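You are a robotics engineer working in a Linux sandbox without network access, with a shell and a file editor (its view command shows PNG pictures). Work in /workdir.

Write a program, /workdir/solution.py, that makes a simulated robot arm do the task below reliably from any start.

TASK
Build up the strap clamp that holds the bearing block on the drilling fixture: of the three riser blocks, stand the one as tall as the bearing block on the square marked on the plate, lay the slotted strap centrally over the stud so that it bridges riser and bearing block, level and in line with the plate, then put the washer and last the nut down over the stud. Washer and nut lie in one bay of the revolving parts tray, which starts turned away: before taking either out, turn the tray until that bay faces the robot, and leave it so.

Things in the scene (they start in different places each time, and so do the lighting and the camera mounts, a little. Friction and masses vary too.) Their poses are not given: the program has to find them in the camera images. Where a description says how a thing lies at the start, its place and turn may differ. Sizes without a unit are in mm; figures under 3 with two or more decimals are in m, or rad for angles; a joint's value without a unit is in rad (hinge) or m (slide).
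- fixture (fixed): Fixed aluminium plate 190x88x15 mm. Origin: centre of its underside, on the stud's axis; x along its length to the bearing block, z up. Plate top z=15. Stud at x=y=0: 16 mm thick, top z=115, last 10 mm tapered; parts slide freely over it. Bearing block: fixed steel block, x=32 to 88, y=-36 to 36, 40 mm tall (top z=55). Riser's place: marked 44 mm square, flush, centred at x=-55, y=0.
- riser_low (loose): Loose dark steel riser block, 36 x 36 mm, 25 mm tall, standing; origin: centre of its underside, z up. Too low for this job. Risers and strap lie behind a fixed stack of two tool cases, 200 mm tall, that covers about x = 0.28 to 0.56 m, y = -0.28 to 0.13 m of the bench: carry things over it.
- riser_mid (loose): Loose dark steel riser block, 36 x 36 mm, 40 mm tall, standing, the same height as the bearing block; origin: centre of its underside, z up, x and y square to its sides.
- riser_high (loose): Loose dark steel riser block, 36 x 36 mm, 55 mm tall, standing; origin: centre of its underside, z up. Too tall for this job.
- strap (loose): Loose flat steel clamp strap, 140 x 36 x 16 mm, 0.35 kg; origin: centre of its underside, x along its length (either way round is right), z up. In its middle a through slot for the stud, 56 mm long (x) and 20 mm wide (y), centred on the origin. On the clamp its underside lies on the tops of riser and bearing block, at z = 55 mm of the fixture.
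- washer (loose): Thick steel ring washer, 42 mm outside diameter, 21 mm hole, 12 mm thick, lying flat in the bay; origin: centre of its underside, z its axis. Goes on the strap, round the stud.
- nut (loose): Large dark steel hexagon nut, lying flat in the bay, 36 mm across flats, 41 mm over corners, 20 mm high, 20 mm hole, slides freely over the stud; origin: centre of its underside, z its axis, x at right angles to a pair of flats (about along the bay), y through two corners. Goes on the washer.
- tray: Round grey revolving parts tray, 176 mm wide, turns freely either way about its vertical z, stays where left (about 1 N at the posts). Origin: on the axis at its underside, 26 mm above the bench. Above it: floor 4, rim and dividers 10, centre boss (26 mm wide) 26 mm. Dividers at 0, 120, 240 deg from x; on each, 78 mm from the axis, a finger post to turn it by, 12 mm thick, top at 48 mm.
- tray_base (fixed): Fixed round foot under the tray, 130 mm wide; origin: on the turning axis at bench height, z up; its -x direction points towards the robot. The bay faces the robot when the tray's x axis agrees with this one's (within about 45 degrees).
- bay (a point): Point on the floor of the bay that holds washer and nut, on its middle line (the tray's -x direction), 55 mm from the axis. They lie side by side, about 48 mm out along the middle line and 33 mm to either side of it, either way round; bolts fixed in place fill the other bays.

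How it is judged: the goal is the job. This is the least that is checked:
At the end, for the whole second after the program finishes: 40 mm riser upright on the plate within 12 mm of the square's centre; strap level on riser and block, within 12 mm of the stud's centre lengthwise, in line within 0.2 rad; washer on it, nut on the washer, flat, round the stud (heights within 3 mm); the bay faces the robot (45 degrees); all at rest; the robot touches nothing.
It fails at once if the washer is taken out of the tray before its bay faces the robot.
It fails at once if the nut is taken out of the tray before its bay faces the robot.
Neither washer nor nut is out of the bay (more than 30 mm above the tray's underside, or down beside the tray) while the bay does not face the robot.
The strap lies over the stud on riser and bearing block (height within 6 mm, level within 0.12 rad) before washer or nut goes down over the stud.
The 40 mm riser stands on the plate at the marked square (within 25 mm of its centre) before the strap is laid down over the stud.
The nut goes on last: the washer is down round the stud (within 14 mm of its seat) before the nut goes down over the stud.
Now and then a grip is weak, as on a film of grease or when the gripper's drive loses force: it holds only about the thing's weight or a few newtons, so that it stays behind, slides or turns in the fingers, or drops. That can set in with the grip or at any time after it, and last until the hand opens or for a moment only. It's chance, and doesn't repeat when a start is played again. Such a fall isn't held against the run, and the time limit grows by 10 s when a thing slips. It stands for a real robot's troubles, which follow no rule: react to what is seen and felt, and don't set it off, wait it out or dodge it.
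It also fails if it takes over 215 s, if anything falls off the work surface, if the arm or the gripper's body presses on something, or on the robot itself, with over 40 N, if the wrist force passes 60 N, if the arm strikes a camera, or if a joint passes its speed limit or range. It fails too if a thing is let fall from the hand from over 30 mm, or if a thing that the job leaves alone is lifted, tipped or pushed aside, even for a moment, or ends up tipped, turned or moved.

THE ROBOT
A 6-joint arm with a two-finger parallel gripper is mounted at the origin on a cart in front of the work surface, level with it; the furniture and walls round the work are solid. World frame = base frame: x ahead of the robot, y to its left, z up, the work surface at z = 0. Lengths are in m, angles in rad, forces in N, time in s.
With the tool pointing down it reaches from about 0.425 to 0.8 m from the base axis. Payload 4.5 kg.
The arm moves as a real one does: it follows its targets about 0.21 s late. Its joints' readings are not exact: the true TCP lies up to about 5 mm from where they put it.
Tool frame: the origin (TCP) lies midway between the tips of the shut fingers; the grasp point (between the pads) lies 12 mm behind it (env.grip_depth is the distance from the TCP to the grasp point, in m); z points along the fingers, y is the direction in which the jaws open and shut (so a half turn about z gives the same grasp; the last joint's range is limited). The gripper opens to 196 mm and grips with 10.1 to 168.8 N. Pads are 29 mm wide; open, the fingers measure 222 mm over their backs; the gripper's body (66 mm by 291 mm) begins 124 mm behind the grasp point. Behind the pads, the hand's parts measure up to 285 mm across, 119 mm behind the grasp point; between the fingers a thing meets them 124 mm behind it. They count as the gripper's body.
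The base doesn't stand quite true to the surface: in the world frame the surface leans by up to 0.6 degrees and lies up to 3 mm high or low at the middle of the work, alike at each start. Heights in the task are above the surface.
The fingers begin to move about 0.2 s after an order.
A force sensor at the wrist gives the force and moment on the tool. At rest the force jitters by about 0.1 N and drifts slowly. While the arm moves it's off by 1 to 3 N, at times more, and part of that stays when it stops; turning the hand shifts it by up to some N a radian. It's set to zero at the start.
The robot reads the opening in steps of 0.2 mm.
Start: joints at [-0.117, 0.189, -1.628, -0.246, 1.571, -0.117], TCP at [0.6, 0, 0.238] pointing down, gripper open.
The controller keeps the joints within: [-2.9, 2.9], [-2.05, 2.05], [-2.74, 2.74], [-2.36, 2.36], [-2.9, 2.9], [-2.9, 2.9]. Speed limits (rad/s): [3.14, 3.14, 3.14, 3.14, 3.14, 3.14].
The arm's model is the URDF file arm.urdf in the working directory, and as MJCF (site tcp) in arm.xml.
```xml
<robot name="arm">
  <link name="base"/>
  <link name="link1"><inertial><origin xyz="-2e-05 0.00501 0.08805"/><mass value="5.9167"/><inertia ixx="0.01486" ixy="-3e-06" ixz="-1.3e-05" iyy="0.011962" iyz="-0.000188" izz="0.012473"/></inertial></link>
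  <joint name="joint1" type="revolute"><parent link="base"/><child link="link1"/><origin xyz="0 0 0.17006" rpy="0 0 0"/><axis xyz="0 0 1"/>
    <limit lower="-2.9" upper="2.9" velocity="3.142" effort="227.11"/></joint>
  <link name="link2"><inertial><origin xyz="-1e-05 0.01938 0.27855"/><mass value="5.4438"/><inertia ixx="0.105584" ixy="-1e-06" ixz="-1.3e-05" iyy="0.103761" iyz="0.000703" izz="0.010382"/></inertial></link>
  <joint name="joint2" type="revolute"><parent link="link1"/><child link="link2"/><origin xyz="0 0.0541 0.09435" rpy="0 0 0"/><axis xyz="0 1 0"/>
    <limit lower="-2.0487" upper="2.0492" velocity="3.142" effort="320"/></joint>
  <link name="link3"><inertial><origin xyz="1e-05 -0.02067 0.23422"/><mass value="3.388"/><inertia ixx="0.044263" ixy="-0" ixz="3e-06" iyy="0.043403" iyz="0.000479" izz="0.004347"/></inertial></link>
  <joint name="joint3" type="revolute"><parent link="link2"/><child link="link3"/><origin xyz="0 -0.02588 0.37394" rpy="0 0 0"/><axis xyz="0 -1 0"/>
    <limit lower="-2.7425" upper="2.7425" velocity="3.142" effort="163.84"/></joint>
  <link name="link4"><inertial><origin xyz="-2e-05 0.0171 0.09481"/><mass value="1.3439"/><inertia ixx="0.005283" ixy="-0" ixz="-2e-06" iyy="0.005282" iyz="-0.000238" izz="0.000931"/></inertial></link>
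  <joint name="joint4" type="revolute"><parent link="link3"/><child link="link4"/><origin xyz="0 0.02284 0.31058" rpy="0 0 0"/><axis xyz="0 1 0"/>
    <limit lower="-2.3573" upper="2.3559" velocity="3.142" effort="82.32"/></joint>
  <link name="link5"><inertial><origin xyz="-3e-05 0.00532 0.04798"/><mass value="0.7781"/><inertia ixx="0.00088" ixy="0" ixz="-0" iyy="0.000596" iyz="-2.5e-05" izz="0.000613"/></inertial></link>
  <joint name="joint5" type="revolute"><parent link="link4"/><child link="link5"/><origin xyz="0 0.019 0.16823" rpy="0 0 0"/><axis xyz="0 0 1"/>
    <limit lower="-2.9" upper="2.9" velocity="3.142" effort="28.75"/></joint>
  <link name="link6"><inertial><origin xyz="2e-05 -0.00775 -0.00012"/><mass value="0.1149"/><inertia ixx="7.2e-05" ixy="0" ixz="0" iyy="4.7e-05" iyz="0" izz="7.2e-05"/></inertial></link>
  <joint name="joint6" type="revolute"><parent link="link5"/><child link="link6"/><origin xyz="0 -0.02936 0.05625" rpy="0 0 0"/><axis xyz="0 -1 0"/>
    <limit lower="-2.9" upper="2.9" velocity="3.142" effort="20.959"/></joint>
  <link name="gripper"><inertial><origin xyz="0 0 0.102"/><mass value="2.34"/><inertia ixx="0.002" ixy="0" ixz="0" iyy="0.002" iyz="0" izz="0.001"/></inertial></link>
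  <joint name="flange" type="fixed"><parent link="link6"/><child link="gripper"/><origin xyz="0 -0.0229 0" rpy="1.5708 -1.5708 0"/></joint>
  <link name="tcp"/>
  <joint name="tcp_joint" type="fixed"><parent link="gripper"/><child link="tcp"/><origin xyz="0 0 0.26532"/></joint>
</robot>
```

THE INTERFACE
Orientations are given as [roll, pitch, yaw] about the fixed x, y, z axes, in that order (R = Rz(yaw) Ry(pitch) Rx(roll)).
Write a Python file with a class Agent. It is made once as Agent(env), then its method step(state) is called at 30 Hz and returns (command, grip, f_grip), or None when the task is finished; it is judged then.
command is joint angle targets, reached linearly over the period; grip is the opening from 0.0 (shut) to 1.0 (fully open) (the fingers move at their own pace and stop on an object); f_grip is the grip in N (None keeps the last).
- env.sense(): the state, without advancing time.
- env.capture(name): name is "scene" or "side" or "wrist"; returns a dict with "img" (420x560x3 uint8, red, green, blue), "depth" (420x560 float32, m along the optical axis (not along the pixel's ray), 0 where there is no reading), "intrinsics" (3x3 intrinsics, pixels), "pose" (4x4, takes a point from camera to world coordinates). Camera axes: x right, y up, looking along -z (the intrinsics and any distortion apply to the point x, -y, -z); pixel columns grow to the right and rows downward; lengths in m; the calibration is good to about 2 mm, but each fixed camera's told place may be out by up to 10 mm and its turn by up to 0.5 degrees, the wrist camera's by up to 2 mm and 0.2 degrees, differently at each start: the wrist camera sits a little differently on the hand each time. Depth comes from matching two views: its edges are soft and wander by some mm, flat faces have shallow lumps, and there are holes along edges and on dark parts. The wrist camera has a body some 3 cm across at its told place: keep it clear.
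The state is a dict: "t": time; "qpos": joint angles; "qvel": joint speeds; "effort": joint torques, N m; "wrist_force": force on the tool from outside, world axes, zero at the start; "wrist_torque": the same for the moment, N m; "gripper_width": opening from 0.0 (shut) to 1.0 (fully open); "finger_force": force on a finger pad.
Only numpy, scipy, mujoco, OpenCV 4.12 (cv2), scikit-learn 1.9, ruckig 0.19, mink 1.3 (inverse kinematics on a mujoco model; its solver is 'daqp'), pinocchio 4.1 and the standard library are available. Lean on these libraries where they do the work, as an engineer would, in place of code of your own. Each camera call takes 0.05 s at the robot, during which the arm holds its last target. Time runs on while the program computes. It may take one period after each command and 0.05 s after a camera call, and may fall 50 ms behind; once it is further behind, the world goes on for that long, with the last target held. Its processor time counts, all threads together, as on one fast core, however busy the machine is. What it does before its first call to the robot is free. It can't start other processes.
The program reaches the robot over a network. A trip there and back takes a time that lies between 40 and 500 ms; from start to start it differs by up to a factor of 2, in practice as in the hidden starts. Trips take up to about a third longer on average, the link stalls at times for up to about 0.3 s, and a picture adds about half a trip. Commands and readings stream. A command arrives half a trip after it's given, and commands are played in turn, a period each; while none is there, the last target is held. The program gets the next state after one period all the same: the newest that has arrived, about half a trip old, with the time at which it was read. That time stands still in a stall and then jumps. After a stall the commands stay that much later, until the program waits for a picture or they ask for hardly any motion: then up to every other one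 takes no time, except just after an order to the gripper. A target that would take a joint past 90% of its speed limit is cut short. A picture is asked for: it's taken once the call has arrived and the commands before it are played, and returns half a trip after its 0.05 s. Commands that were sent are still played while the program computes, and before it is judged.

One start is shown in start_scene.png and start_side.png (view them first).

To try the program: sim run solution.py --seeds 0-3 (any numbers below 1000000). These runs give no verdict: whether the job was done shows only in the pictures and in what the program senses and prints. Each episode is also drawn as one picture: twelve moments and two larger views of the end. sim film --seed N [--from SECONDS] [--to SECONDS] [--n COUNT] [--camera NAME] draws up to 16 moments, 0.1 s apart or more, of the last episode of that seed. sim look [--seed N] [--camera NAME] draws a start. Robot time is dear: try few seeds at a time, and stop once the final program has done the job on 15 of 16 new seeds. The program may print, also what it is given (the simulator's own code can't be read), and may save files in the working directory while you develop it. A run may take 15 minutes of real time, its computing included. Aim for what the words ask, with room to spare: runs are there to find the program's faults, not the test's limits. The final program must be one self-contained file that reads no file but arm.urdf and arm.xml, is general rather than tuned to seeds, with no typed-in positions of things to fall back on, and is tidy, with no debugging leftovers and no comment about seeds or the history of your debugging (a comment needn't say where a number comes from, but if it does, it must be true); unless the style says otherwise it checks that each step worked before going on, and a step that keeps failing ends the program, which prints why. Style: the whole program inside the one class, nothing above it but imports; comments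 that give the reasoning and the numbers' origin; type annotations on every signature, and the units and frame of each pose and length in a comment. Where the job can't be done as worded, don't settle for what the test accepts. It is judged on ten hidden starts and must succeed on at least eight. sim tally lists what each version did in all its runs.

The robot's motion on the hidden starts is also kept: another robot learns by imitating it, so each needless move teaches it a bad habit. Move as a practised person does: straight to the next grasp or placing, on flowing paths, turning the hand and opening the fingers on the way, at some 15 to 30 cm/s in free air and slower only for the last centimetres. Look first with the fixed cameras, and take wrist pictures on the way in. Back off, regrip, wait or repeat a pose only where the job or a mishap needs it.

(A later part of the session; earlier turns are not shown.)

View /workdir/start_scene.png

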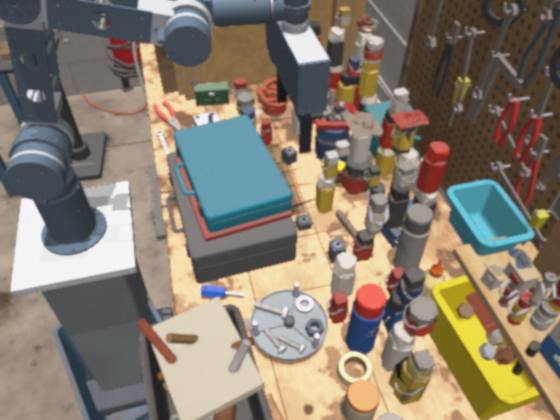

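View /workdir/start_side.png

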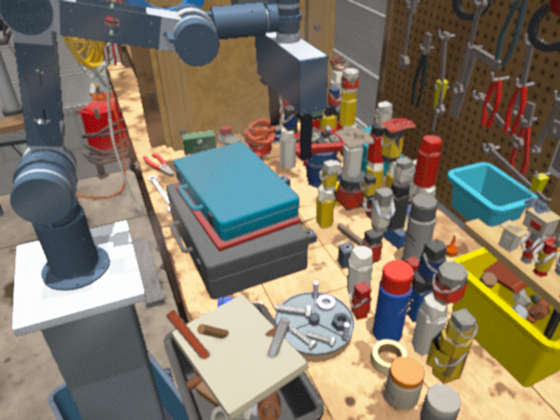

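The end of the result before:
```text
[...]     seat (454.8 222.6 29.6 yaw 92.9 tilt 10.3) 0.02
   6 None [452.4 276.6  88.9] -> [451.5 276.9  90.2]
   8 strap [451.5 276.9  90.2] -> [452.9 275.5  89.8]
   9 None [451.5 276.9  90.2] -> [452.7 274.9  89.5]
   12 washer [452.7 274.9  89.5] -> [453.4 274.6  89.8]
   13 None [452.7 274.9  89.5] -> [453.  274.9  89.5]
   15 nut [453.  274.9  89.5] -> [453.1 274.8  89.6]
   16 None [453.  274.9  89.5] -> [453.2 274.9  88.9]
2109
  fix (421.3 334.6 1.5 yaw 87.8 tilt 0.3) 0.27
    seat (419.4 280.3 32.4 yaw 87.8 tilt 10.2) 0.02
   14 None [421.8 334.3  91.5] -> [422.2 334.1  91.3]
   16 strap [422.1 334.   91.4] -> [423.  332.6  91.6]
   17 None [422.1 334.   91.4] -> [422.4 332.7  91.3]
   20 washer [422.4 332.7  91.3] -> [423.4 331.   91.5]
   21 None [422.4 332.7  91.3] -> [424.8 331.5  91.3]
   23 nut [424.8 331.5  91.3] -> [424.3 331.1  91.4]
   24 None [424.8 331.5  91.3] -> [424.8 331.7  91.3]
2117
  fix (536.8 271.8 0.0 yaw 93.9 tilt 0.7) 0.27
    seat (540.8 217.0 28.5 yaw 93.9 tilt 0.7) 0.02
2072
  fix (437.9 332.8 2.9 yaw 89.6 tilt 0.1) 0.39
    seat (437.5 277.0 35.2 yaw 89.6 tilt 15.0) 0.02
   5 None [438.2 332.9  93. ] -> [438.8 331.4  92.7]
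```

```bash
cd /workdir; wc solution.py; sed -n 1,480p solution.py
```

```bash
cd /workdir; sed -n 481,900p solution.py
```

```bash
cd /workdir; sed -n 901,1400p solution.py
```

```bash
cd /workdir/dev; ls; for f in off.py u.py t13.py log.py mk.py ed.py caps.py; do echo "## $f"; cat $f; done; ls ../data | head -80
```

```text
 1631 11462 94878 solution.py
import itertools
from dataclasses import dataclass
from typing import Any, Callable, Generator, Iterator, Optional

import cv2
import mink
import mujoco
import numpy as np
import ruckig
from scipy.ndimage import binary_fill_holes, distance_transform_edt, gaussian_filter1d
from scipy.optimize import least_squares
from scipy.spatial import ConvexHull, cKDTree
from scipy.spatial.transform import Rotation


class Agent:
    """Builds up the strap clamp: riser, strap, tray turn, washer, nut.

    Lengths are in m, angles in rad, forces in N. A pose is a 4x4 matrix that takes points from
    a thing's own frame to the world (base) frame, unless its comment names another. Loose parts
    have their origin at their centre here; fixture and tray keep the frames of the task text.
    The job is one generator that yields a command each period.
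    """

    Steps = Generator[tuple, None, Any]

    class Mishap(Exception):
        """A step went wrong and may be tried again."""

    class GiveUp(Exception):
        """The job cannot go on."""

    @dataclass
    class View:
        """One picture with its points."""
        image: np.ndarray    # rows x columns x RGB
        depth: np.ndarray    # m along the optical axis; 0 for no reading and on the hand
        lens: np.ndarray     # 3x3 intrinsics, pixels
        camera: np.ndarray   # camera pose, world
        points: np.ndarray   # rows x columns x 3, m, world
        steep: np.ndarray    # pixels on a wall or an edge
        bench: np.ndarray    # bench plane z = [x, y, 1] @ bench, m, world

    @dataclass
    class Grasp:
        """A way of taking hold of a part."""
        tool: np.ndarray     # tool pose, world
        width: float         # the part's size between the pads, m
        opening: float       # gap between the pads on the way in, m
        grip: float          # N
        tight: bool = False  # the hand may brush clutter

    PERIOD = 1 / 30
    # Sizes from the task text: x, y, z in the part's frame.
    SIZE = {"riser": np.array([0.036, 0.036, 0.040]), "strap": np.array([0.140, 0.036, 0.016]),
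            "washer": np.array([0.042, 0.042, 0.012]), "nut": np.array([0.036, 0.0416, 0.020])}
    # Where each part's centre belongs, fixture frame: its seat's height plus half its own.
    SEAT = {"riser": (-0.055, 0.0, 0.035), "strap": (0.0, 0.0, 0.063),
            "washer": (0.0, 0.0, 0.077), "nut": (0.0, 0.0, 0.093)}
    STUD_TOP = 0.115                     # z, fixture frame
    CASES = np.array([[0.28, -0.28], [0.56, 0.13]])   # the stack's corners (x, y; world)
    TRAY_BASE, TRAY_RIM = 0.026, 0.006   # underside above the bench; rim above the tray's floor
    POST_RADIUS, POST_TOP = 0.078, 0.048  # tray frame
    FULL_OPENING, FINGER = 0.196, 0.013  # FINGER: thickness, (222 - 196) / 2 mm
    # Pads hold about twice the grip by friction: ample for the 4 N riser, yet a part that
    # meets the stud slides in the fingers before the wrist feels 60 N.
    GRIP = 18.0
    POST_GRIP = 10.1                     # the lightest, so that the post can turn in the fingers
    SPEED, CREEP = 0.28, 0.05            # m/s in free air and near things
    TURN_ARM = 0.17                      # m of path that a radian of turning counts for
    # The logged joints close on a target with a time constant of about 0.16 s; aiming nearly
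    # that far ahead keeps the hand on its path and lets it settle at once.
    LEAD = 0.14
    TRIES = 6
    LOW = 0.06                           # z (world) that no loose part or tray load reaches
    UNSAFE = -100.0                      # the merit of a pose that must not be taken
    STEEPEST = 0.55                      # the most that the hand may lean at the fixture
    # Maps of the bench: corner (x, y; world), cell size and number of cells.
    MAP_CORNER, CELL, MAP_SHAPE = np.array([0.0, -0.8]), 0.005, (220, 320)
    DOWN = np.diag([1.0, -1.0, -1.0])    # tool pointing down, camera on the far side

    def __init__(self, env: Any) -> None:
        self.env = env
        model = mujoco.MjModel.from_xml_path("arm.xml")
        self.arm = mink.Configuration(model)
        self.reach_task = mink.FrameTask("tcp", "site", 1.0, 0.3)
        self.joint_range = model.jnt_range.copy()
        self.probes = {(name, axis): self.make_probes(name, axis) for name in self.SIZE for axis in range(3)}
        self.state: dict = {}
        self.joints = np.zeros(6)            # last joint targets
        self.tool = np.eye(4)                # where the tool was last sent, world
        self.opening, self.grip = self.FULL_OPENING, self.GRIP
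        self.mount = np.eye(4)               # wrist camera as told, tool frame
        self.mount_error = np.zeros(3)       # true place less told place, m, tool frame
        self.ledge: list[float] = []         # sightings of the pads' upper edge: z, tool frame
        self.bench = np.zeros(3)             # plane z = [x, y, 1] @ bench, world
        self.obstacles = np.zeros((0, 3))    # points that stand above the bench, world
        self.skyline = cKDTree(self.obstacles)   # those high enough to meet the arm
        self.grid = np.indices(self.MAP_SHAPE) * self.CELL + self.MAP_CORNER[:, None, None]  # x, y
        self.seen = np.zeros(self.MAP_SHAPE, bool)             # by the wrist camera
        self.heights_from_afar = np.zeros(self.MAP_SHAPE)      # z, world
        self.seen_from_afar = np.zeros(self.MAP_SHAPE, bool)   # by the fixed cameras
        self.poses: dict[str, np.ndarray] = {}   # last known pose of each thing, world
        self.case_top = np.zeros((4, 2))     # corners of the cases' top: x, y, world
        self.views: list[Agent.View] = []    # all wrist pictures
        self.moved = dict.fromkeys(self.SIZE, 0)   # how many of them predate each part's last move
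        self.free_force = np.zeros(3)        # wrist force at the last picture, in free air, world
        self.blocked: list[np.ndarray] = []  # tool poses that the hand could not get to, world
        self.tray_turned = False
        self.fallen: set[str] = set()
        self.held: Optional[str] = None
        self.in_hand = np.eye(4)             # the held part's pose, tool frame
        self.held_width = 0.0
        self.job = self.run()

    def step(self, state: dict) -> Optional[tuple]:
        self.state = state
        return next(self.job, None)

    def report(self, text: str) -> None:
        print(f"{self.state['t']:6.1f} s  {text}")

    # ------------------------------------------------------------------ the job

    def run(self) -> Steps:
        try:
            self.survey()
            for name in self.SIZE:
                yield from self.install(name)
            self.report("the clamp is built")
        except self.GiveUp as reason:
            self.report(f"giving up: {reason}")
        yield from self.settle()

    def install(self, name: str) -> Steps:
        """Fetch a part and seat it; after a mishap, go on from wherever it is seen to be."""
        for _ in range(self.TRIES):
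            try:
                if self.held is None:
                    yield from self.fetch(name)
                if self.held is not None:
                    yield from self.deliver(name)
                self.report(f"{name} is in place")
                return
            except self.Mishap as mishap:
                self.report(f"{name}: {mishap}")
        raise self.GiveUp(f"the {name} was not in place after {self.TRIES} tries")

    def deliver(self, name: str) -> Steps:
        """Take the held part to its seat, by way of the cases' top if a mishap calls for it."""
        if name == "strap" and name in self.fallen and not (yield from self.riser_stands()):
            self.report("the falling strap has moved the riser")
            yield from self.park()
            yield from self.install("riser")
            yield from self.fetch(name)
        # A riser that has toppled may need three quarter turns and a change of grip before them.
        for _ in range(5):
            if self.held is None:
                return
            if self.can_seat():
                yield from self.seat(name)
                return
            self.report(f"{name} is not the right way up in the hand: setting it down to regrip")
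            yield from self.park()
            yield from self.fetch(name)
        raise self.GiveUp(f"the {name} cannot be got the right way up")

    def riser_stands(self) -> Steps:
        """Look past the held strap at the marked square. Returns whether the riser is on it."""
        yield from self.travel(self.viewpoint(self.poses["riser"][:2, 3], short=0.06))
        self.moved["riser"] = len(self.views)
        return self.check_seat("riser", self.look())

    def fetch(self, name: str) -> Steps:
        """End with the part in the hand, unless it turns out to lie in its place already."""
        if name == "washer" and not self.tray_turned:
            yield from self.turn_tray()
        for _ in range(3):
            view = yield from self.approach(name)
            if self.is_seated(name):
                return
            if self.in_tray(name):
                self.measure_tray(view, [name])
            if not self.in_tray(name) or abs(self.tray_error()) < 0.2:
                yield from self.take(name, self.plan_grasp(name))
                return
            self.report("the bay does not face the robot yet")
            yield from self.turn_tray()
        raise self.GiveUp("the tray will not turn its bay to the robot")

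    def approach(self, name: str) -> Steps:
        """Go to the head of the way down to a part and measure the part from there.
        Returns the picture."""
        expected = self.poses.get(name)
        if expected is None and (found := self.find(name, self.views[-1])) is not None:
            self.poses[name] = found
        for _ in range(3):
            if name not in self.poses:
                yield from self.search(name, expected)
            try:
                grasp = self.plan_grasp(name)
                goal, opening = self.above(grasp.tool, 0.11, grasp.opening), grasp.opening
            except self.Mishap:    # a closer look may show a way
                goal, opening = self.viewpoint(self.poses[name][:2, 3]), None
            yield from self.travel(goal, opening)
            view = self.look()
            expected = self.poses.pop(name)
            if (found := self.find(name, view, expected)) is None:
                self.seen[:] = False    # it may be anywhere but in this picture
                self.mark_seen(view)
                continue
            self.poses[name] = found
            if np.linalg.norm(found[:2, 3] - expected[:2, 3]) < 0.05:
                return view
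        raise self.Mishap("it is not where it was seen")

    def take(self, name: str, grasp: Grasp) -> Steps:
        """Go down to the part, shut the fingers, and check that they hold its width."""
        if grasp.tight:
            self.report(f"no grasp of the {name} keeps well clear of the clutter: going in slowly")
        yield from self.travel(grasp.tool, grasp.opening, into=-grasp.tool[:3, 2],
                               slow=0.06 if grasp.tight else 0.012, guard=10.0)
        if self.off_by(grasp.tool) > 0.004:
            self.blocked.append(grasp.tool)
            raise self.Mishap("the hand met something on the way down")
        yield from self.lighten()
        yield from self.shut(grasp.grip)
        if abs(self.width() - grasp.width) > 0.006:
            yield from self.release(grasp.opening)
            self.fallen.add(name)
            self.moved[name] = len(self.views)
            raise self.Mishap("the fingers did not close on it squarely")
        self.held, self.held_width = name, self.width()
        self.in_hand = self.squared(np.linalg.inv(self.tool) @ self.poses[name])
        self.forget(name, self.poses[name])

    def seat(self, name: str) -> Steps:
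        """Carry the held part to the fixture, lower it onto its seat, let go and check it."""
        if "fixture" not in self.poses:
            yield from self.search("fixture")
        else:
            yield from self.travel(self.over_seat(name))
            # The arm's errors change by 2 to 3 mm as the hand turns, so stud and part are
            # measured in one picture, with the hand turned as it will go down.
            self.check_hand(view := self.look())
            self.measure_fixture(view)
        if not self.can_seat():
            raise self.Mishap("it has turned in the fingers")
        goal, up = self.seating_pose(name), self.poses["fixture"][:3, 2]
        # The whole stretch on the stud is taken slowly.
        slow = 0.015 if name == "riser" else self.stud_depth(name) + 0.008
        yield from self.travel(goal, into=up, slow=slow, guard=10.0)
        if self.off_by(goal) > 0.003:
            yield from self.travel(self.over_seat(name), out=up)
            raise self.Mishap("it caught on the way down")
        yield from self.put_down()
        self.measure_fixture(view := self.look())
        if not self.check_seat(name, view):
            raise self.Mishap("it did not come to rest in its place")

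    def check_seat(self, name: str, view: View) -> bool:
        """Whether a part that was set on its seat is there in this view. If a bottle hides it,
        it is enough that it went down freely and that nothing in the picture speaks against it."""
        expected = self.poses[name]
        if (found := self.find(name, view, expected)) is not None:
            self.poses[name] = found
            if self.is_seated(name):
                return True
        pixels, depth = self.project(view, self.apply(
            expected, self.probes[name, 2][0] * np.sign(expected[2, 2])))
        around = self.nearby(self.obstacles, expected[:3, 3], self.SIZE[name][0] / 2 + 0.01)
        if (np.mean(self.read(view.depth, pixels) > depth + 0.004) < 0.1
                and sum(map(len, self.sort_obstacles(around)[1:])) > 30):
            self.report(f"clutter hides the {name} on its seat")
            self.poses[name] = expected
            return True
        self.fallen.add(name)
        return False

    def park(self) -> Steps:
        """Set the held part down on the cases' top, the one free flat place, as nearly upright
        as the grip allows. Within reach there is the strip along its far edge."""
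        far = self.case_top[np.argsort(self.case_top[:, 0])[2:]].mean(axis=0) - (0.07, 0.0)
        if any(np.linalg.norm(pose[:2, 3] - far) < 0.09
               for name, pose in self.poses.items() if name != self.held):
            far[1] -= 0.11    # another part is parked there
        yield from self.travel(self.viewpoint(far))
        self.check_hand(view := self.look())
        ground = self.nearby(view.points[view.depth > 0], far, 0.06)[:, 2]
        level = np.median(ground[np.abs(ground - 0.2) < 0.012])
        upper = self.best_upper(self.held, self.in_hand)
        stand = self.swing(upper, np.eye(3)[2]) if upper[2] > -0.5 else self.DOWN
        place = [*far, level + np.abs(upper) @ self.SIZE[self.held] / 2 + 0.0015]
        options = []
        for turn in np.radians(np.arange(0, 360, 15)):
            part = self.frame(self.yaw(turn) @ stand, place)
            tool = part @ np.linalg.inv(self.in_hand)
            tool[2, 3] += self.protrusion(self.held, self.in_hand, upper, self.held_width)
            # With its axis across the bench, the next quarter turn has the hand lean sideways,
            # where the arm is freest; the strap fits only along the edge.
            along = 0 if self.held == "strap" else 2
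            if self.wrist_allows(row := self.to_row(tool)):
                options.append((self.turn_cost(row) + 0.5 * abs(part[0, along]), tool))
        points = self.nearby(self.obstacles[self.obstacles[:, 2] > level + 0.012], far, 0.3)
        goal, free = self.choose(options, lambda tool: min(
            self.room(tool, self.held_width + 0.012, points), self.arm_room(tool)))
        if free <= 0:
            raise self.GiveUp("there is no room to set the part down")
        yield from self.travel(goal, into=np.eye(3)[2], guard=10.0)
        yield from self.put_down()

    def put_down(self) -> Steps:
        """Let go of the part where it is and draw the hand back to where it can see it."""
        yield from self.settle()
        self.let_go(self.tool @ self.in_hand)
        yield from self.release(self.held_width + 0.012)
        yield from self.travel(self.above(self.tool, 0.11, self.opening))

    def let_go(self, pose: np.ndarray) -> None:
        """Note that the held part has left the hand and is expected at this pose (world)."""
        self.poses[self.held], self.moved[self.held] = pose, len(self.views)
        self.held = None

    def uprightness(self, name: str, upper: np.ndarray) -> float:
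        """1 if this direction (part frame) belongs uppermost. Only the riser has a wrong end."""
        return float(upper[2] if name == "riser" else abs(upper[2]))

    def best_upper(self, name: str, in_hand: np.ndarray) -> np.ndarray:
        """Of the ways in which a part held at in_hand (tool frame) can be set down with the hand
        leaning 50 degrees at most, the most upright: the part's axis that would point up."""
        axes = [sign * axis for axis in np.eye(3) for sign in (1, -1)]
        return max(axes, key=lambda axis: -in_hand[2, :3] @ axis
                   + (-in_hand[2, :3] @ axis > np.cos(0.88)) * (2 + self.uprightness(name, axis)))

    def can_seat(self) -> bool:
        """Whether the held part can be set upright without the hand leaning too far."""
        return self.uprightness(self.held, -self.in_hand[2, :3]) > np.cos(self.STEEPEST)

    def protrusion(self, name: str, in_hand: np.ndarray, upper: np.ndarray, width: float) -> float:
        """How early (m) a part held at in_hand (tool frame), set down with its axis `upper` up,
        must be let go for the fingertips to stay 1.5 mm above the ground."""
        tips = np.array(list(itertools.product((-0.0145, 0.0145), (-width / 2, width / 2), (0.0,))))
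        lowest = (self.apply(np.linalg.inv(in_hand), tips) @ upper).min()
        return max(0.0015 - lowest - np.abs(upper) @ self.SIZE[name] / 2, 0.0)

    def lost_grip(self) -> bool:
        """Whether the fingers have just closed past the held part. It is then noted as lying
        below the place where that was felt."""
        if self.held is None or self.width() > self.held_width - 0.007:
            return False
        pose = self.forward(self.state["qpos"]) @ self.in_hand
        ground = self.height_map()[self.cells(pose[:3, 3])]
        pose[2, 3] = min(pose[2, 3], ground + self.SIZE[self.held][2] / 2)
        self.fallen.add(self.held)
        self.let_go(pose)
        self.opening = self.held_width + 0.012
        return True

    def check_hand(self, view: View) -> None:
        """Measure how the held part really sits in the fingers."""
        if self.lost_grip():
            raise self.Mishap("it slipped from the fingers")
        tool = self.tool_in(view)
        found = self.find(self.held, view, tool @ self.in_hand, gripped=True)
        if found is None:
            self.report(f"{self.held} is not made out in the hand; going by the grasp")
            return
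        seen = self.squared(np.linalg.inv(tool) @ found)
        if (self.angle(seen[:3, 2], self.in_hand[:3, 2]) < 0.04
                and np.linalg.norm(seen[:3, 3] - self.in_hand[:3, 3]) < 0.002):
            # It has not moved: the two measurements together are better than either.
            self.in_hand[:3, 3] = (self.in_hand[:3, 3] + seen[:3, 3]) / 2
        else:
            self.in_hand = seen

    def squared(self, in_hand: np.ndarray) -> np.ndarray:
        """The held part's pose (tool frame) as flat pads leave it: centred and square to them."""
        lines = np.array([line for line, _ in self.jaw_lines(self.held)]) @ in_hand[:3, :3].T
        line = lines[np.argmax(np.abs(lines[:, 1]))]
        turn = self.swing(line * np.sign(line[1]), np.eye(3)[1])
        return self.frame(turn @ in_hand[:3, :3], in_hand[:3, 3] * (1, 0, 1))

    def is_seated(self, name: str) -> bool:
        """Whether the part lies in its place, to about half of what the task allows."""
        if "fixture" not in self.poses:
            return False
        local = np.linalg.inv(self.poses["fixture"]) @ self.poses[name]
        off = local[:3, 3] - self.SEAT[name]
        in_line = name != "strap" or abs(local[1, 0]) < 0.1
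        return bool(np.hypot(off[0], off[1]) < 0.007 and abs(off[2]) < 0.0025 and in_line
                    and self.uprightness(name, local[2, :3]) > np.cos(0.08))

    def stud_depth(self, name: str) -> float:
        """How far the part travels down the stud, m."""
        return self.STUD_TOP - self.SEAT[name][2] + self.SIZE[name][2] / 2

    def over_seat(self, name: str) -> np.ndarray:
        """Tool pose (world) with the held part 25 mm above the stud's top, over its seat."""
        return self.above(self.seating_pose(name), self.stud_depth(name) + 0.025,
                          self.held_width, self.poses["fixture"][:3, 2])

    # ------------------------------------------------------------------ the tray

    def turn_tray(self) -> Steps:
        """Crank the tray round by a finger post until the bay faces the robot."""
        opening = 0.022
        yield from self.travel(self.viewpoint(self.poses["tray"][:2, 3]), opening)
        view = self.look()
        for name in ("washer", "nut"):
            if name not in self.poses or self.in_tray(name):
                if (found := self.find(name, view)) is not None:
                    self.poses[name] = found
        self.measure_tray(view, ["washer", "nut"])
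        for name, other in itertools.permutations(("washer", "nut")):
            if name not in self.poses and self.in_tray(other):
                # Hidden by the hand: it lies across the bay's middle line from the other.
                tray = self.poses["tray"]
                place = self.apply(np.linalg.inv(tray), self.poses[other][:3, 3]) * (1, -1, 1)
                place[2] = 0.004 + self.SIZE[name][2] / 2
                self.poses[name] = tray @ self.frame(np.eye(3), place)
        self.tray_turned = abs(self.tray_error()) < 0.15
        if self.tray_turned:
            return
        arc, turn = self.plan_turn(opening)
        start = self.to_pose(arc[0])
        yield from self.travel(start, opening, into=-start[:3, 2], guard=12.0)
        if self.off_by(start) > 0.004:
            raise self.Mishap("the hand met something on the way to the post")
        yield from self.shut(self.POST_GRIP)
        if abs(self.width() - 0.012) > 0.004:
            yield from self.release(opening)
            raise self.Mishap("the fingers missed the tray's post")
        finished = yield from self.follow(arc, speed=0.14, guard=35.0)
        yield from self.release(opening)
        # The next picture, taken on the way to the part, checks the turn.
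        tray = self.poses["tray"]
        moved = tray @ self.frame(self.yaw(turn)) @ np.linalg.inv(tray)
        for name in ("tray", "washer", "nut"):
            if name == "tray" or self.in_tray(name):
                self.poses[name] = moved @ self.poses[name]
        load = self.on_tray()
        self.obstacles[load] = self.apply(moved, self.obstacles[load])
        self.tray_turned = True
        self.report(f"tray turned by {np.degrees(turn):.0f} degrees" if finished
                    else "the tray resisted")

    def tray_error(self) -> float:
        """The turn (rad) that would make the bay, the tray's -x, face the robot.

        Seen from the tray, the robot's base and the robot's side of the bench (-x) lie some
        40 degrees apart. Aimed between them, nearer the base, the bay faces both, and the hand's
        body, which lies along the bay to grip the nut, clears the cases.
        """
        tray = self.poses["tray"]
        return self.wrap(0.6 * np.arctan2(tray[1, 3], tray[0, 3]) - np.arctan2(tray[1, 0], tray[0, 0]))

    def in_tray(self, name: str) -> bool:
        if name not in self.poses or "tray" not in self.poses:
            return False
        return bool(np.linalg.norm(self.poses[name][:3, 3] - self.poses["tray"][:3, 3]) < 0.088)

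    def on_tray(self, margin: float = 0.0) -> np.ndarray:
        """Which obstacle points belong to the tray and its load (a bolt overhangs the rim),
        give or take a margin (m)."""
        x, y, z = self.apply(np.linalg.inv(self.poses["tray"]), self.obstacles).T
        return (np.hypot(x, y) < np.where(z < 0.03, 0.096, 0.088) + margin) & (z < 0.055 + margin)

    def plan_turn(self, opening: float) -> tuple[np.ndarray, float]:
        """Choose post, direction and hand yaw. Returns the arc (rows as to_row) and the turn."""
        tray, error = self.poses["tray"], self.tray_error()
        points = self.nearby(self.obstacles[~self.on_tray()], tray[:3, 3], 0.3)
        # Only tall things can meet the body, and only near ones the fingers.
        points = points[points[:, 2] > np.where(np.hypot(*(points[:, :2] - tray[:2, 3]).T) < 0.125, 0.04, 0.17)]
        facing = np.arctan2(tray[1, 3], tray[0, 3])

        def arc(post: float, turn: float, first: float, last: float, count: int) -> np.ndarray:
            # Fingertips 12 mm below the post's top pass 10 mm above everything else on the tray.
            share = np.linspace(0, 1, count)
            local = np.column_stack([self.POST_RADIUS * np.cos(post + turn * share),
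                                     self.POST_RADIUS * np.sin(post + turn * share),
```

```text
                                     np.full(count, self.POST_TOP - 0.012)])
            return np.column_stack([self.apply(tray, local), np.zeros((count, 2)),
                                    first + (last - first) * share])

        now = self.to_row(self.tool)[5]
        options = []
        for post, turn, first, twist in itertools.product(
                np.radians([0, 120, 240]), (error, error - np.copysign(2 * np.pi, error)),
                facing + np.radians(np.arange(-120, 121, 15)), (0.0, 0.9)):
            last = first + np.copysign(twist, turn)
            if abs(last - facing) < 2.3:
                cost = 0.1 * abs(turn) + 0.04 * (abs(first - now) + twist)
                options.append((cost, (post, turn, first, last)))

        groups = self.sort_obstacles(points)

        def room(option: tuple) -> float:
            least = 1.0
            for row in arc(*option, 10)[[0, 9, 5, 2, 7, 1, 3, 4, 6, 8]]:    # the likely failures first
                least = min(least, self.merit(self.to_pose(row), opening, groups, at_fingers=0.012))
                if least < -0.3:
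                    return self.UNSAFE
            return least

        best, least = self.choose(options, room)
        if least <= self.UNSAFE:
            raise self.Mishap("there is no room to turn the tray")
        return arc(*best, 120), best[1]

    # ------------------------------------------------------------------ grasps and placings

    def choose(self, options: list, room: Callable[[Any], float]) -> tuple[Any, float]:
        """Of (cost, option) pairs, the option with the most room less cost, and its room.

        Room is at most 1, so the search can stop once the costs alone rule out the rest.
        """
        best, best_room, best_score = None, -np.inf, -np.inf
        for cost, option in sorted(options, key=lambda pair: pair[0]):
            if 1 - cost <= best_score:
                break
            free = room(option)
            if free - cost > best_score:
                best, best_room, best_score = option, free, free - cost
        return best, best_room

    def jaw_lines(self, name: str) -> list[tuple[np.ndarray, float]]:
        """Directions (part frame) along which the part can be gripped, with its width (m)."""
        if name in ("riser", "strap"):
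            return list(zip(np.eye(3), self.SIZE[name]))
        angles = np.radians(np.arange(0, 180, 15 if name == "washer" else 60))
        return ([(self.yaw(angle)[:, 0], self.SIZE[name][0]) for angle in angles]
                + [(np.eye(3)[2], self.SIZE[name][2])])

    def grasp_options(self, name: str, floor: float) -> Iterator[tuple[float, Grasp]]:
        """Grasps of a part, each with its cost, that keep the fingertips above the level
        `floor` (m along the bench's normal).

        Besides the plain grasp from above, the hand may lean about the jaws' line, which flat
        pads allow, or stand off the part's middle: both move its long body away from the cases
        and bottles that hem in the parts. A lean of 45 degrees, and as much the other way when
        setting it down, gives a toppled part a quarter turn.
        """
        part, size, up = self.poses[name], self.SIZE[name], self.normal(self.bench)
        centre, axis = part[:3, 3], np.argmax(np.abs(part[2, :3]))
        upper = np.eye(3)[axis] * np.sign(part[2, axis])
        face, toppled = part[:3, :3] @ upper, self.uprightness(name, upper) < 1
        on_stud = self.on_stud(part)    # then it must come off straight upwards
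        large = name in ("riser", "strap")
        leans = [0] if on_stud else [0, 5, -5, 10, -10, 15, -15, -22] if large else [0, 10, -10, 20, -20, 28, -28]
        rises = {"riser": (0.010, 0.020), "strap": (0.0, 0.003, 0.006)}.get(name, (0.0, 0.004))
        for (line, width), lean in itertools.product(self.jaw_lines(name), np.radians(leans + [45, -45] * toppled)):
            jaw = part[:3, :3] @ line
            if abs(jaw @ face) > 0.5:
                continue
            jaw *= np.copysign(1, np.cross(jaw, face)[:2] @ centre[:2])    # a negative lean is outwards
            across = np.cross(jaw, face)
            ahead = -face * np.cos(lean) - across * np.sin(lean)
            rows = [self.to_row(self.frame(np.column_stack([np.cross(y, ahead), y, ahead]), centre))
                    for y in (jaw, -jaw)]
            if not (rows := [row for row in rows if self.wrist_allows(row)]):
                continue
            row = min(rows, key=self.turn_cost)
            rotation, base = self.to_rotation(row), self.turn_cost(row) + 0.9 * abs(lean)
            if toppled:
                after = self.best_upper(name, self.frame(rotation.T @ part[:3, :3]))
                base += -0.7 if self.uprightness(name, after) > self.uprightness(name, upper) else 0.4
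            slope = up @ rotation
            # Each fit: the gap beside the nearer pad, and how far closing then slides the part.
            fits, asides = [(0.006, 0.0), (0.0035, 0.0)], [0.0]
            if name == "strap" and width < size[0]:
                asides += [0.018, -0.018, 0.036, -0.036]
            elif large and not on_stud:
                asides += [0.008, -0.008]
                fits += [(0.0035, 0.012), (0.0035, -0.012)]
            for rise, aside, (gap, slide) in itertools.product(rises, asides, fits):
                opening, anchor = width + 2 * (gap + abs(slide)), centre + aside * across
                # The lowest fingertip corner, not the TCP, has to clear the floor.
                dip = abs(slope[0]) * 0.0145 + abs(slope[1]) * (opening / 2 + self.FINGER) - slope[1] * slide
                depth = min((floor + rise + dip - anchor @ up) / slope[2],
                            -0.007 if abs(lean) > self.STEEPEST else size[axis] / 2 - 0.003)
                if depth + size[axis] / 2 > 0.003:
                    cost = (base + 12 * (rise - rises[0]) + 30 * (0.006 - gap) + 20 * abs(slide)
                            + 1.8 * np.sqrt(abs(aside)))
                    # Held off its middle, the part's weight twists it: that takes a firmer grip.
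                    yield cost, self.Grasp(self.frame(rotation, anchor + rotation @ (0, slide, depth)),
                                           width, opening, self.GRIP + 350 * abs(aside))

    def plan_grasp(self, name: str) -> Grasp:
        """The plainest grasp that leaves the hand room, both here and at the fixture.

        Clutter may crowd a part so that no grasp clears it; the least bad one is then marked
        as tight. The cases, fixture, tray and other parts are always kept clear of.
        """
        part, up = self.poses[name], self.normal(self.bench)
        ground = part[:3, 3] @ up - np.abs(up @ part[:3, :3]) @ self.SIZE[name] / 2
        floor = ground + 0.003
        if self.in_tray(name):
            # The fingers are wider than the gaps in the bay, so they stay above rim and dividers.
            ground = min(ground, self.poses["tray"][:3, 3] @ up + 0.0055) + self.TRAY_RIM
            floor = max(floor, ground + 0.0015)
        points = self.nearby(self.obstacles, part[:3, 3], 0.22)
        # Low things matter only near the fingers.
        near = np.hypot(*(points[:, :2] - part[:2, 3]).T) < self.SIZE[name][0] / 2 + 0.08
        points = points[(self.distance(name, self.apply(np.linalg.inv(part), points)) > 0.005)
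                        & (points @ up > ground + np.where(near, 0.003, 0.07))]
        groups = self.sort_obstacles(points)
        at_seat = self.round_seat(name) if name == "strap" and "fixture" in self.poses else None
        seat_costs: dict[tuple, float] = {}

        def room(grasp: Agent.Grasp) -> float:
            merit = self.merit(grasp.tool, grasp.opening, groups)
            merit -= sum(np.abs(grasp.tool - tool).max() < 0.2 for tool in self.blocked)
            if merit > self.UNSAFE and at_seat:
                # A strap gripped too deeply would bring the hand's body down on the cases later.
                in_hand = np.linalg.inv(grasp.tool) @ part
                in_hand[1, 3] = 0.0
                key = tuple(np.round([in_hand[2, 3] / 2, 0.01 * abs(in_hand[2, 2]), grasp.width], 3))
                if key not in seat_costs and abs(in_hand[2, 2]) > np.cos(self.STEEPEST):
                    seat_costs[key] = 40 * self.plan_seat(name, in_hand, grasp.width, at_seat)[1]
                merit -= seat_costs.get(key, 0.0)
            return merit

        grasp, _ = self.choose(list(self.grasp_options(name, floor)), room)
        if grasp is None or self.merit(grasp.tool, grasp.opening, groups) <= self.UNSAFE:
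            raise self.Mishap("there is no room for the hand")
        grasp.tight = self.room(grasp.tool, grasp.opening, points) <= 0
        return grasp

    def round_seat(self, name: str) -> list[np.ndarray]:
        """The obstacles, sorted, that the hand could meet in seating a part; the clamp is none."""
        points = self.nearby(self.obstacles, self.apply(self.poses["fixture"], np.array(self.SEAT[name])), 0.21)
        x, y, z = self.apply(np.linalg.inv(self.poses["fixture"]), points).T
        clamp = (np.abs(x) < 0.1) & (np.abs(y) < 0.05) & (z < self.STUD_TOP + 0.005)
        return self.sort_obstacles(points[~clamp & (z > self.SEAT[name][2] - self.SIZE[name][2] / 2)])

    def plan_seat(self, name: str, in_hand: np.ndarray, width: float,
                  groups: list[np.ndarray]) -> tuple[Optional[np.ndarray], float]:
        """Tool pose (world) that seats a part of this width (m) held at in_hand (tool frame),
        or None. The part is let go 0.5 mm above its seat, as the arm is too stiff (about
        33 N/mm when pressed on the cases) to aim for contact; a few mm more if the hand's body
        would touch the cases. That height (m) is returned too.
        """
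        seat = self.poses["fixture"] @ self.frame(np.eye(3), self.SEAT[name])
        step = {"riser": 90, "strap": 180}.get(name, 15)
        if in_hand[2, 2] > 0:    # a part that may go either way up
            in_hand = in_hand @ self.frame(self.DOWN)
        least = max(self.protrusion(name, in_hand, np.eye(3)[2], width), 0.0005)
        options = []
        for turn in np.radians(np.arange(0, 360, step)):
            tool = seat @ self.frame(self.yaw(turn)) @ np.linalg.inv(in_hand)
            if self.wrist_allows(row := self.to_row(tool)):
                cost = self.turn_cost(row)
                options += [(cost + 40 * early, (self.frame(tool[:3, :3], tool[:3, 3] + early * seat[:3, 2]), early))
                            for early in least + np.array([0.0, 0.0015, 0.0035, 0.006, 0.009, 0.012])]
        # The strap leaves no choice of yaw; close over the cases' flat top a small gap must do.
        wanted = 0.003 if name == "strap" else 0.015
        best, merit = self.choose(options, lambda option: self.merit(option[0], width + 0.012, groups, wanted))
        return best if merit > self.UNSAFE else (None, 0.02)

    def seating_pose(self, name: str) -> np.ndarray:
        """Tool pose (world) that seats the held part."""
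        tool, _ = self.plan_seat(name, self.in_hand, self.held_width, self.round_seat(name))
        if tool is None:
            raise self.GiveUp(f"there is no room for the hand to seat the {name}")
        return tool

    def wrist_allows(self, row: np.ndarray) -> bool:
        """Whether, at a tool pose (row), the wrist is no closer to the base than the arm can
        work, and the last joint, about azimuth less yaw, stays 0.3 rad inside its range."""
        wrist = row[:3] - 0.318 * self.to_rotation(row)[:, 2]
        return bool(np.hypot(wrist[0], wrist[1]) > 0.4 and abs(
            row[5] - np.arctan2(wrist[1], wrist[0])) < self.joint_range[5, 1] - 0.3)

    def turn_cost(self, row: np.ndarray) -> float:
        """The cost of turning the hand to a pose (row), and of a wrist wound far from its middle."""
        return float(0.07 * abs(row[5] - self.to_row(self.tool)[5])
                     + 0.05 * abs(row[5] - np.arctan2(row[1], row[0])))

    # ------------------------------------------------------------------ clearance

    def sort_obstacles(self, points: np.ndarray) -> list[np.ndarray]:
        """Split points (world) into three groups: the things of the task text and all that is
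        low; bulky clutter; slim clutter such as bottles (under 65 mm across)."""
        tall = np.zeros(self.MAP_SHAPE, np.uint8)
        high = self.obstacles[self.obstacles[:, 2] > 0.07]
        tall[self.cells(high[~self.is_named(high)])] = 1
        tall = cv2.morphologyEx(tall, cv2.MORPH_CLOSE, np.ones((3, 3), np.uint8))
        _, labels, boxes, _ = cv2.connectedComponentsWithStats(tall)
        kinds = np.where(boxes[:, 2:4].min(axis=1) * self.CELL > 0.065, 2, 1).astype(np.uint8)
        kind = cv2.dilate(kinds[labels] * tall, np.ones((5, 5), np.uint8))[self.cells(points)]
        kind[self.is_named(points)] = 0
        return [points[kind == 0], points[kind == 2], points[kind == 1]]

    def is_named(self, points: np.ndarray) -> np.ndarray:
        """Which points (world) lie on the cases or on another thing whose pose is known."""
        named = np.all((points[:, :2] > self.CASES[0] - 0.01) & (points[:, :2] < self.CASES[1] + 0.015), axis=1)
        for name, pose in self.poses.items():
            near = np.flatnonzero((np.abs(points[:, 0] - pose[0, 3]) < 0.11) & (np.abs(points[:, 1] - pose[1, 3]) < 0.11))
            named[near] |= self.distance(name, self.apply(np.linalg.inv(pose), points[near])) < 0.005
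        return named

    def merit(self, tool: np.ndarray, opening: float, groups: list[np.ndarray],
              at_body: float = 0.015, at_fingers: float = 0.004) -> float:
        """1 for a tool pose (world) that is well clear of all groups of sort_obstacles(), less
        as it nears them, UNSAFE if it meets the first group.

        Bulky clutter gets 12 mm more: the cable reel by the strap stopped a finger about that
        far outside its seen outline. Where something must give, it is the gap to a slim bottle.
        """
        named, bulky, slim = groups
        free = min(self.room(tool, opening, named, at_body, at_fingers), self.arm_room(tool))
        if free <= 0:
            return self.UNSAFE
        merit = free - 1.2 * (free < 0.25)
        for points, berth, penalty in ((bulky, 0.012, 1.5), (slim, 0.0, 0.7)):
            free = self.room(tool, opening, points, berth=berth)
            merit -= 0.25 * (1 - free) if free > 0 else penalty - 0.25 * free
        return merit

    def room(self, tool: np.ndarray, opening: float, points: np.ndarray, at_body: float = 0.015,
             at_fingers: float = 0.004, berth: float = 0.0) -> float:
        """Clearance from points (world) of the hand at a pose (world), and on its way there along
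        the fingers: a share, at most 1, of what is wanted at its body and at its fingers (m).
        The hand counts as `berth` (m) wider all round."""
        x, y, z = (tool[:3, :3].T @ points.T) - (tool[:3, 3] @ tool[:3, :3])[:, None]
        x, y, half = np.abs(x) - berth, np.abs(y), self.FINGER / 2
        # Task text: pads 29 mm wide; carriages (285 mm across when open) from 119 and the
        # 66 x 291 mm body from 124 mm behind the grasp point, which is 11.5 mm behind the TCP.
        beside = np.abs(y - opening / 2 - half) - half - berth
        least = 1.0
        if (near := (x < 0.0145 + at_fingers) & (beside < at_fingers) & (z < at_fingers)).any():
            gap = self.corner(x[near] - 0.0145, beside[near], z[near]).min()
            least = gap / (at_fingers if gap > 0 else at_body)    # overlaps all count alike
        if (near := (x < 0.033 + at_body) & (y < 0.1455 + berth + at_body) & (z < at_body - 0.13)).any():
            x, y, z = x[near] - 0.033, y[near] - berth, z[near]
            least = min(least, self.corner(x, y - opening / 2 - 0.0445, z + 0.1305).min() / at_body,
                        self.corner(x, y - 0.1455, z + 0.1355).min() / at_body)
        return float(min(least, 1.0))

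    def arm_room(self, tool: np.ndarray) -> float:
        """Clearance, as a share of 15 mm, of balls round the camera, the wrist link and joint 4's
        housing at a tool pose (world). A hand that leans to the robot lowers the last two.

        By the URDF the wrist link runs 224 mm, square to the tool, 318 mm behind the TCP; the
        radii and the housing's overhang are as the fixed cameras show them.
        """
        wrist = tool[:3, 3] - 0.318 * tool[:3, 2]
        across = np.array([wrist[1], -wrist[0], 0.0]) / np.hypot(wrist[0], wrist[1])
        back = np.array([across[1], -across[0], 0.0])
        back[2] = -(back @ tool[:3, 2]) / tool[2, 2]
        back /= np.linalg.norm(back)
        balls = [self.apply(tool, self.mount[:3, 3]), wrist + 0.12 * back, wrist + 0.224 * back,
                 wrist + 0.224 * back + 0.08 * across]
        gaps = self.skyline.query(balls, distance_upper_bound=0.07)[0] - (0.02, 0.04, 0.055, 0.055)
        return float(gaps.min() / 0.015)

    def height_map(self) -> np.ndarray:
        """The highest known z (world) in each map cell, the bench's where nothing stands."""
        x, y = self.grid
        heights = self.bench[0] * x + self.bench[1] * y + self.bench[2]
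        np.maximum.at(heights, self.cells(self.obstacles), self.obstacles[:, 2])
        return heights.astype(np.float32)

    def wall_distance(self, heights: np.ndarray) -> np.ndarray:
        """Each map cell's distance (m) from the walls: whatever stands well above the cases."""
        return cv2.distanceTransform((heights < 0.28).astype(np.uint8), cv2.DIST_L2, 5) * self.CELL

    def cells(self, points: np.ndarray) -> tuple[np.ndarray, np.ndarray]:
        """Map indices of points (world)."""
        index = np.round((points[..., :2] - self.MAP_CORNER) / self.CELL).astype(int)
        index = np.clip(index, 0, np.array(self.MAP_SHAPE) - 1)
        return index[..., 0], index[..., 1]

    def shortfall(self, rows: np.ndarray, opening: float) -> np.ndarray:
        """For tool poses (rows as to_row), how much higher (m) each must be for hand and load
        to pass 25 mm above all that stands within 20 mm of them."""
        heights = self.height_map()
        heights[self.wall_distance(heights) < 0.03] = 0    # to be kept away from, not flown over
        heights = cv2.dilate(np.maximum(heights, self.LOW), cv2.getStructuringElement(cv2.MORPH_ELLIPSE, (9, 9)))
        tip = max(opening, self.width()) / 2 + self.FINGER
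        outline = [*itertools.product((-0.0145, 0.0145), np.linspace(-tip, tip, 9), (0, -0.05, -0.1)),
                   *itertools.product((-0.033, 0, 0.033), np.linspace(-0.1455, 0.1455, 13), (-0.1355,))]
        outline = np.array(outline)      # the hand's underside, tool frame
        if self.held:
            load = np.array(list(itertools.product(np.linspace(-0.5, 0.5, 7), (-0.5, 0.5), (-0.5, 0.5))))
            outline = np.vstack([outline, self.apply(self.in_hand, load * self.SIZE[self.held])])
        rotations = self.to_rotation(rows)
        points = outline @ rotations.transpose(0, 2, 1) + rows[:, None, :3]
        return (heights[self.cells(points)] + 0.025 - points[..., 2]).max(axis=1)

    def column(self, row: np.ndarray, out: np.ndarray, opening: float, least: float,
               slack: float = 0.0) -> np.ndarray:
        """The first pose (row) at least `least` (m) from `row` along `out` (world) at which the
        hand is in free air, give or take `slack` (m)."""
        rows = row + np.outer(np.arange(least, 0.35, 0.005), [*out, 0, 0, 0])
        free = self.shortfall(rows, opening) <= slack
        return rows[np.argmax(free) if free.any() else -1]

    def above(self, tool: np.ndarray, least: float, opening: float,
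              out: Optional[np.ndarray] = None) -> np.ndarray:
        """Tool pose (world) in free air, drawn back along the fingers or along `out`."""
        out = -tool[:3, 2] if out is None else out
        return self.to_pose(self.column(self.to_row(tool), out, opening, least))

    def viewpoint(self, place: np.ndarray, short: float = 0.03, lead: float = 0.0) -> np.ndarray:
        """Tool pose (world) from which the wrist camera sees round a place (x, y; world).

        The hand is turned already so that its body could be lowered there. The fingers hide
        what lies behind the TCP, so it stops `short` (m) of it; `lead` is the cost of arriving with
        the camera trailing, which hides the ground ahead.
        """
        heading = np.arctan2(*(place - self.tool[:2, 3])[::-1])
        ground = 0.2 * np.all((place > self.CASES[0]) & (place < self.CASES[1]))
        points = self.nearby(self.obstacles[self.obstacles[:, 2] > ground + 0.15], place, 0.2)
        rows = [np.array([*place, ground + 0.03, 0, 0, yaw])
                for yaw in np.arctan2(place[1], place[0]) + np.radians(np.arange(-120, 121, 15))]
        options = [(self.turn_cost(row) + lead * (1 - np.cos(row[5] - heading)) / 2, self.to_pose(row))
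                   for row in rows]
        tool, _ = self.choose(options, lambda tool: max(self.room(tool, 0.0, points, 0.04), 0))
        tool[:3, 3] -= short * tool[:3, 0]
        tool[:2, 3] *= np.clip(radius := np.hypot(*tool[:2, 3]), 0.44, 0.76) / radius
        return self.above(tool, 0.07 if ground else 0.17, self.opening)

    # ------------------------------------------------------------------ motion

    def travel(self, goal: np.ndarray, opening: Optional[float] = None,
               into: Optional[np.ndarray] = None, out: Optional[np.ndarray] = None,
               slow: float = 0.015, guard: float = 20.0) -> Steps:
        """Move the tool to a pose on one rounded path: out of a tight place, over whatever is
        in the way and, if `into` is given, down to the goal against that direction (world),
        the last `slow` metres slowly. Stops early if the wrist feels more than `guard`."""
        start, end = self.to_row(self.tool), self.to_row(goal)
        gap = self.held_width if self.held else self.opening if opening is None else opening
        out = -self.tool[:3, 2] if out is None else out
        line = out if into is None else into
        offset = start[:3] - end[:3]
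        height = offset @ line
        if (np.linalg.norm(offset - height * line) < 0.012 and abs(height) > 0.02
                and np.linalg.norm(start[3:] - end[3:]) < 0.1):
            # Already on the line: only blend in the last picture's correction.
            joint = end + max(height - 0.025, 0.5 * height) * np.array([*line, 0, 0, 0])
            corners, free_from = np.array([start, joint, end]), 0.0
        else:
            first = self.column(start, out, gap, 0.02 if self.held else 0.0, slack=0.01)
            last = end if into is None else self.column(end, into, gap, slow + 0.015)
            corners = np.vstack([start, self.arch(first, last, gap), end])
            free_from = np.linalg.norm(first[:3] - start[:3])
        path = self.round_off(corners)
        yield from self.follow(path, slow=0.0 if into is None else slow, guard=guard,
                               opening=None if self.held else gap, open_from=free_from)
        if into is None and self.off_by(goal) > 0.01:
            raise self.Mishap("the hand met something on its way")

    def arch(self, first: np.ndarray, last: np.ndarray, opening: float) -> np.ndarray:
        """The lowest path without dips (rows) between two poses in free air."""
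        share = np.linspace(0, 1, 61)
        rows = first + np.outer(share, last - first)
        radius = np.hypot(rows[:, 0], rows[:, 1])
        inner = min(0.44, radius[0], radius[-1])    # the arm cannot work closer to its base
        rows[:, :2] *= (np.maximum(radius, inner) / radius)[:, None]
        short = self.shortfall(rows, opening)
        short -= max(short[0], 0) * (1 - share) + max(short[-1], 0) * share
        needed = rows[:, 2] + np.maximum(short, 0)
        hull = ConvexHull(np.vstack([np.column_stack([share, needed]), [[0, -1], [1, -1]]]))
        top = np.sort(hull.vertices[hull.vertices < len(share)])
        rows[:, 2] = np.interp(share, share[top], needed[top])
        return rows

    def lengths(self, rows: np.ndarray) -> np.ndarray:
        """Distance along a path (m) at each of its rows, turning included."""
        steps = np.diff(rows, axis=0) * np.repeat([1.0, self.TURN_ARM], 3)
        return np.concatenate([[0.0], np.cumsum(np.linalg.norm(steps, axis=1) + 1e-9)])

    def round_off(self, corners: np.ndarray) -> np.ndarray:
        """Round a path's corners, keeping its ends. Blurring over 22 mm cuts a right angle by
        12 mm, well inside the margins of shortfall()."""
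        along = self.lengths(corners)
        even = np.linspace(0, along[-1], max(int(along[-1] / 0.002), 1) + 1)
        rows = np.column_stack([np.interp(even, along, values) for values in corners.T])
        padded = np.pad(rows, ((50, 50), (0, 0)), mode="reflect", reflect_type="odd")
        return gaussian_filter1d(padded, 11, axis=0)[50:-50]

    def follow(self, path: np.ndarray, speed: float = SPEED, slow: float = 0.0, guard: float = 20.0,
               opening: Optional[float] = None, open_from: float = 0.0) -> Steps:
        """Run along a path (rows), setting the fingers once `open_from` (m) is behind.

        Brakes and returns False if the wrist force changes by more than `guard`; brakes and
        raises Mishap if the held part is lost.
        """
        along = self.lengths(path)

        def pose_at(distance: float) -> np.ndarray:
            return self.to_pose(np.array([np.interp(distance, along, v) for v in path.T]))

        timer = ruckig.Ruckig(1, self.PERIOD)
        plan, now = ruckig.InputParameter(1), ruckig.OutputParameter(1)
        plan.current_position, plan.target_position = [0.0], [along[-1]]
        plan.max_velocity, plan.max_acceleration, plan.max_jerk = [speed], [0.8], [5.0]
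        guard = max(guard, self.felt() + 8.0)    # it may be drawing back from a contact
        bumped = lost = False
```

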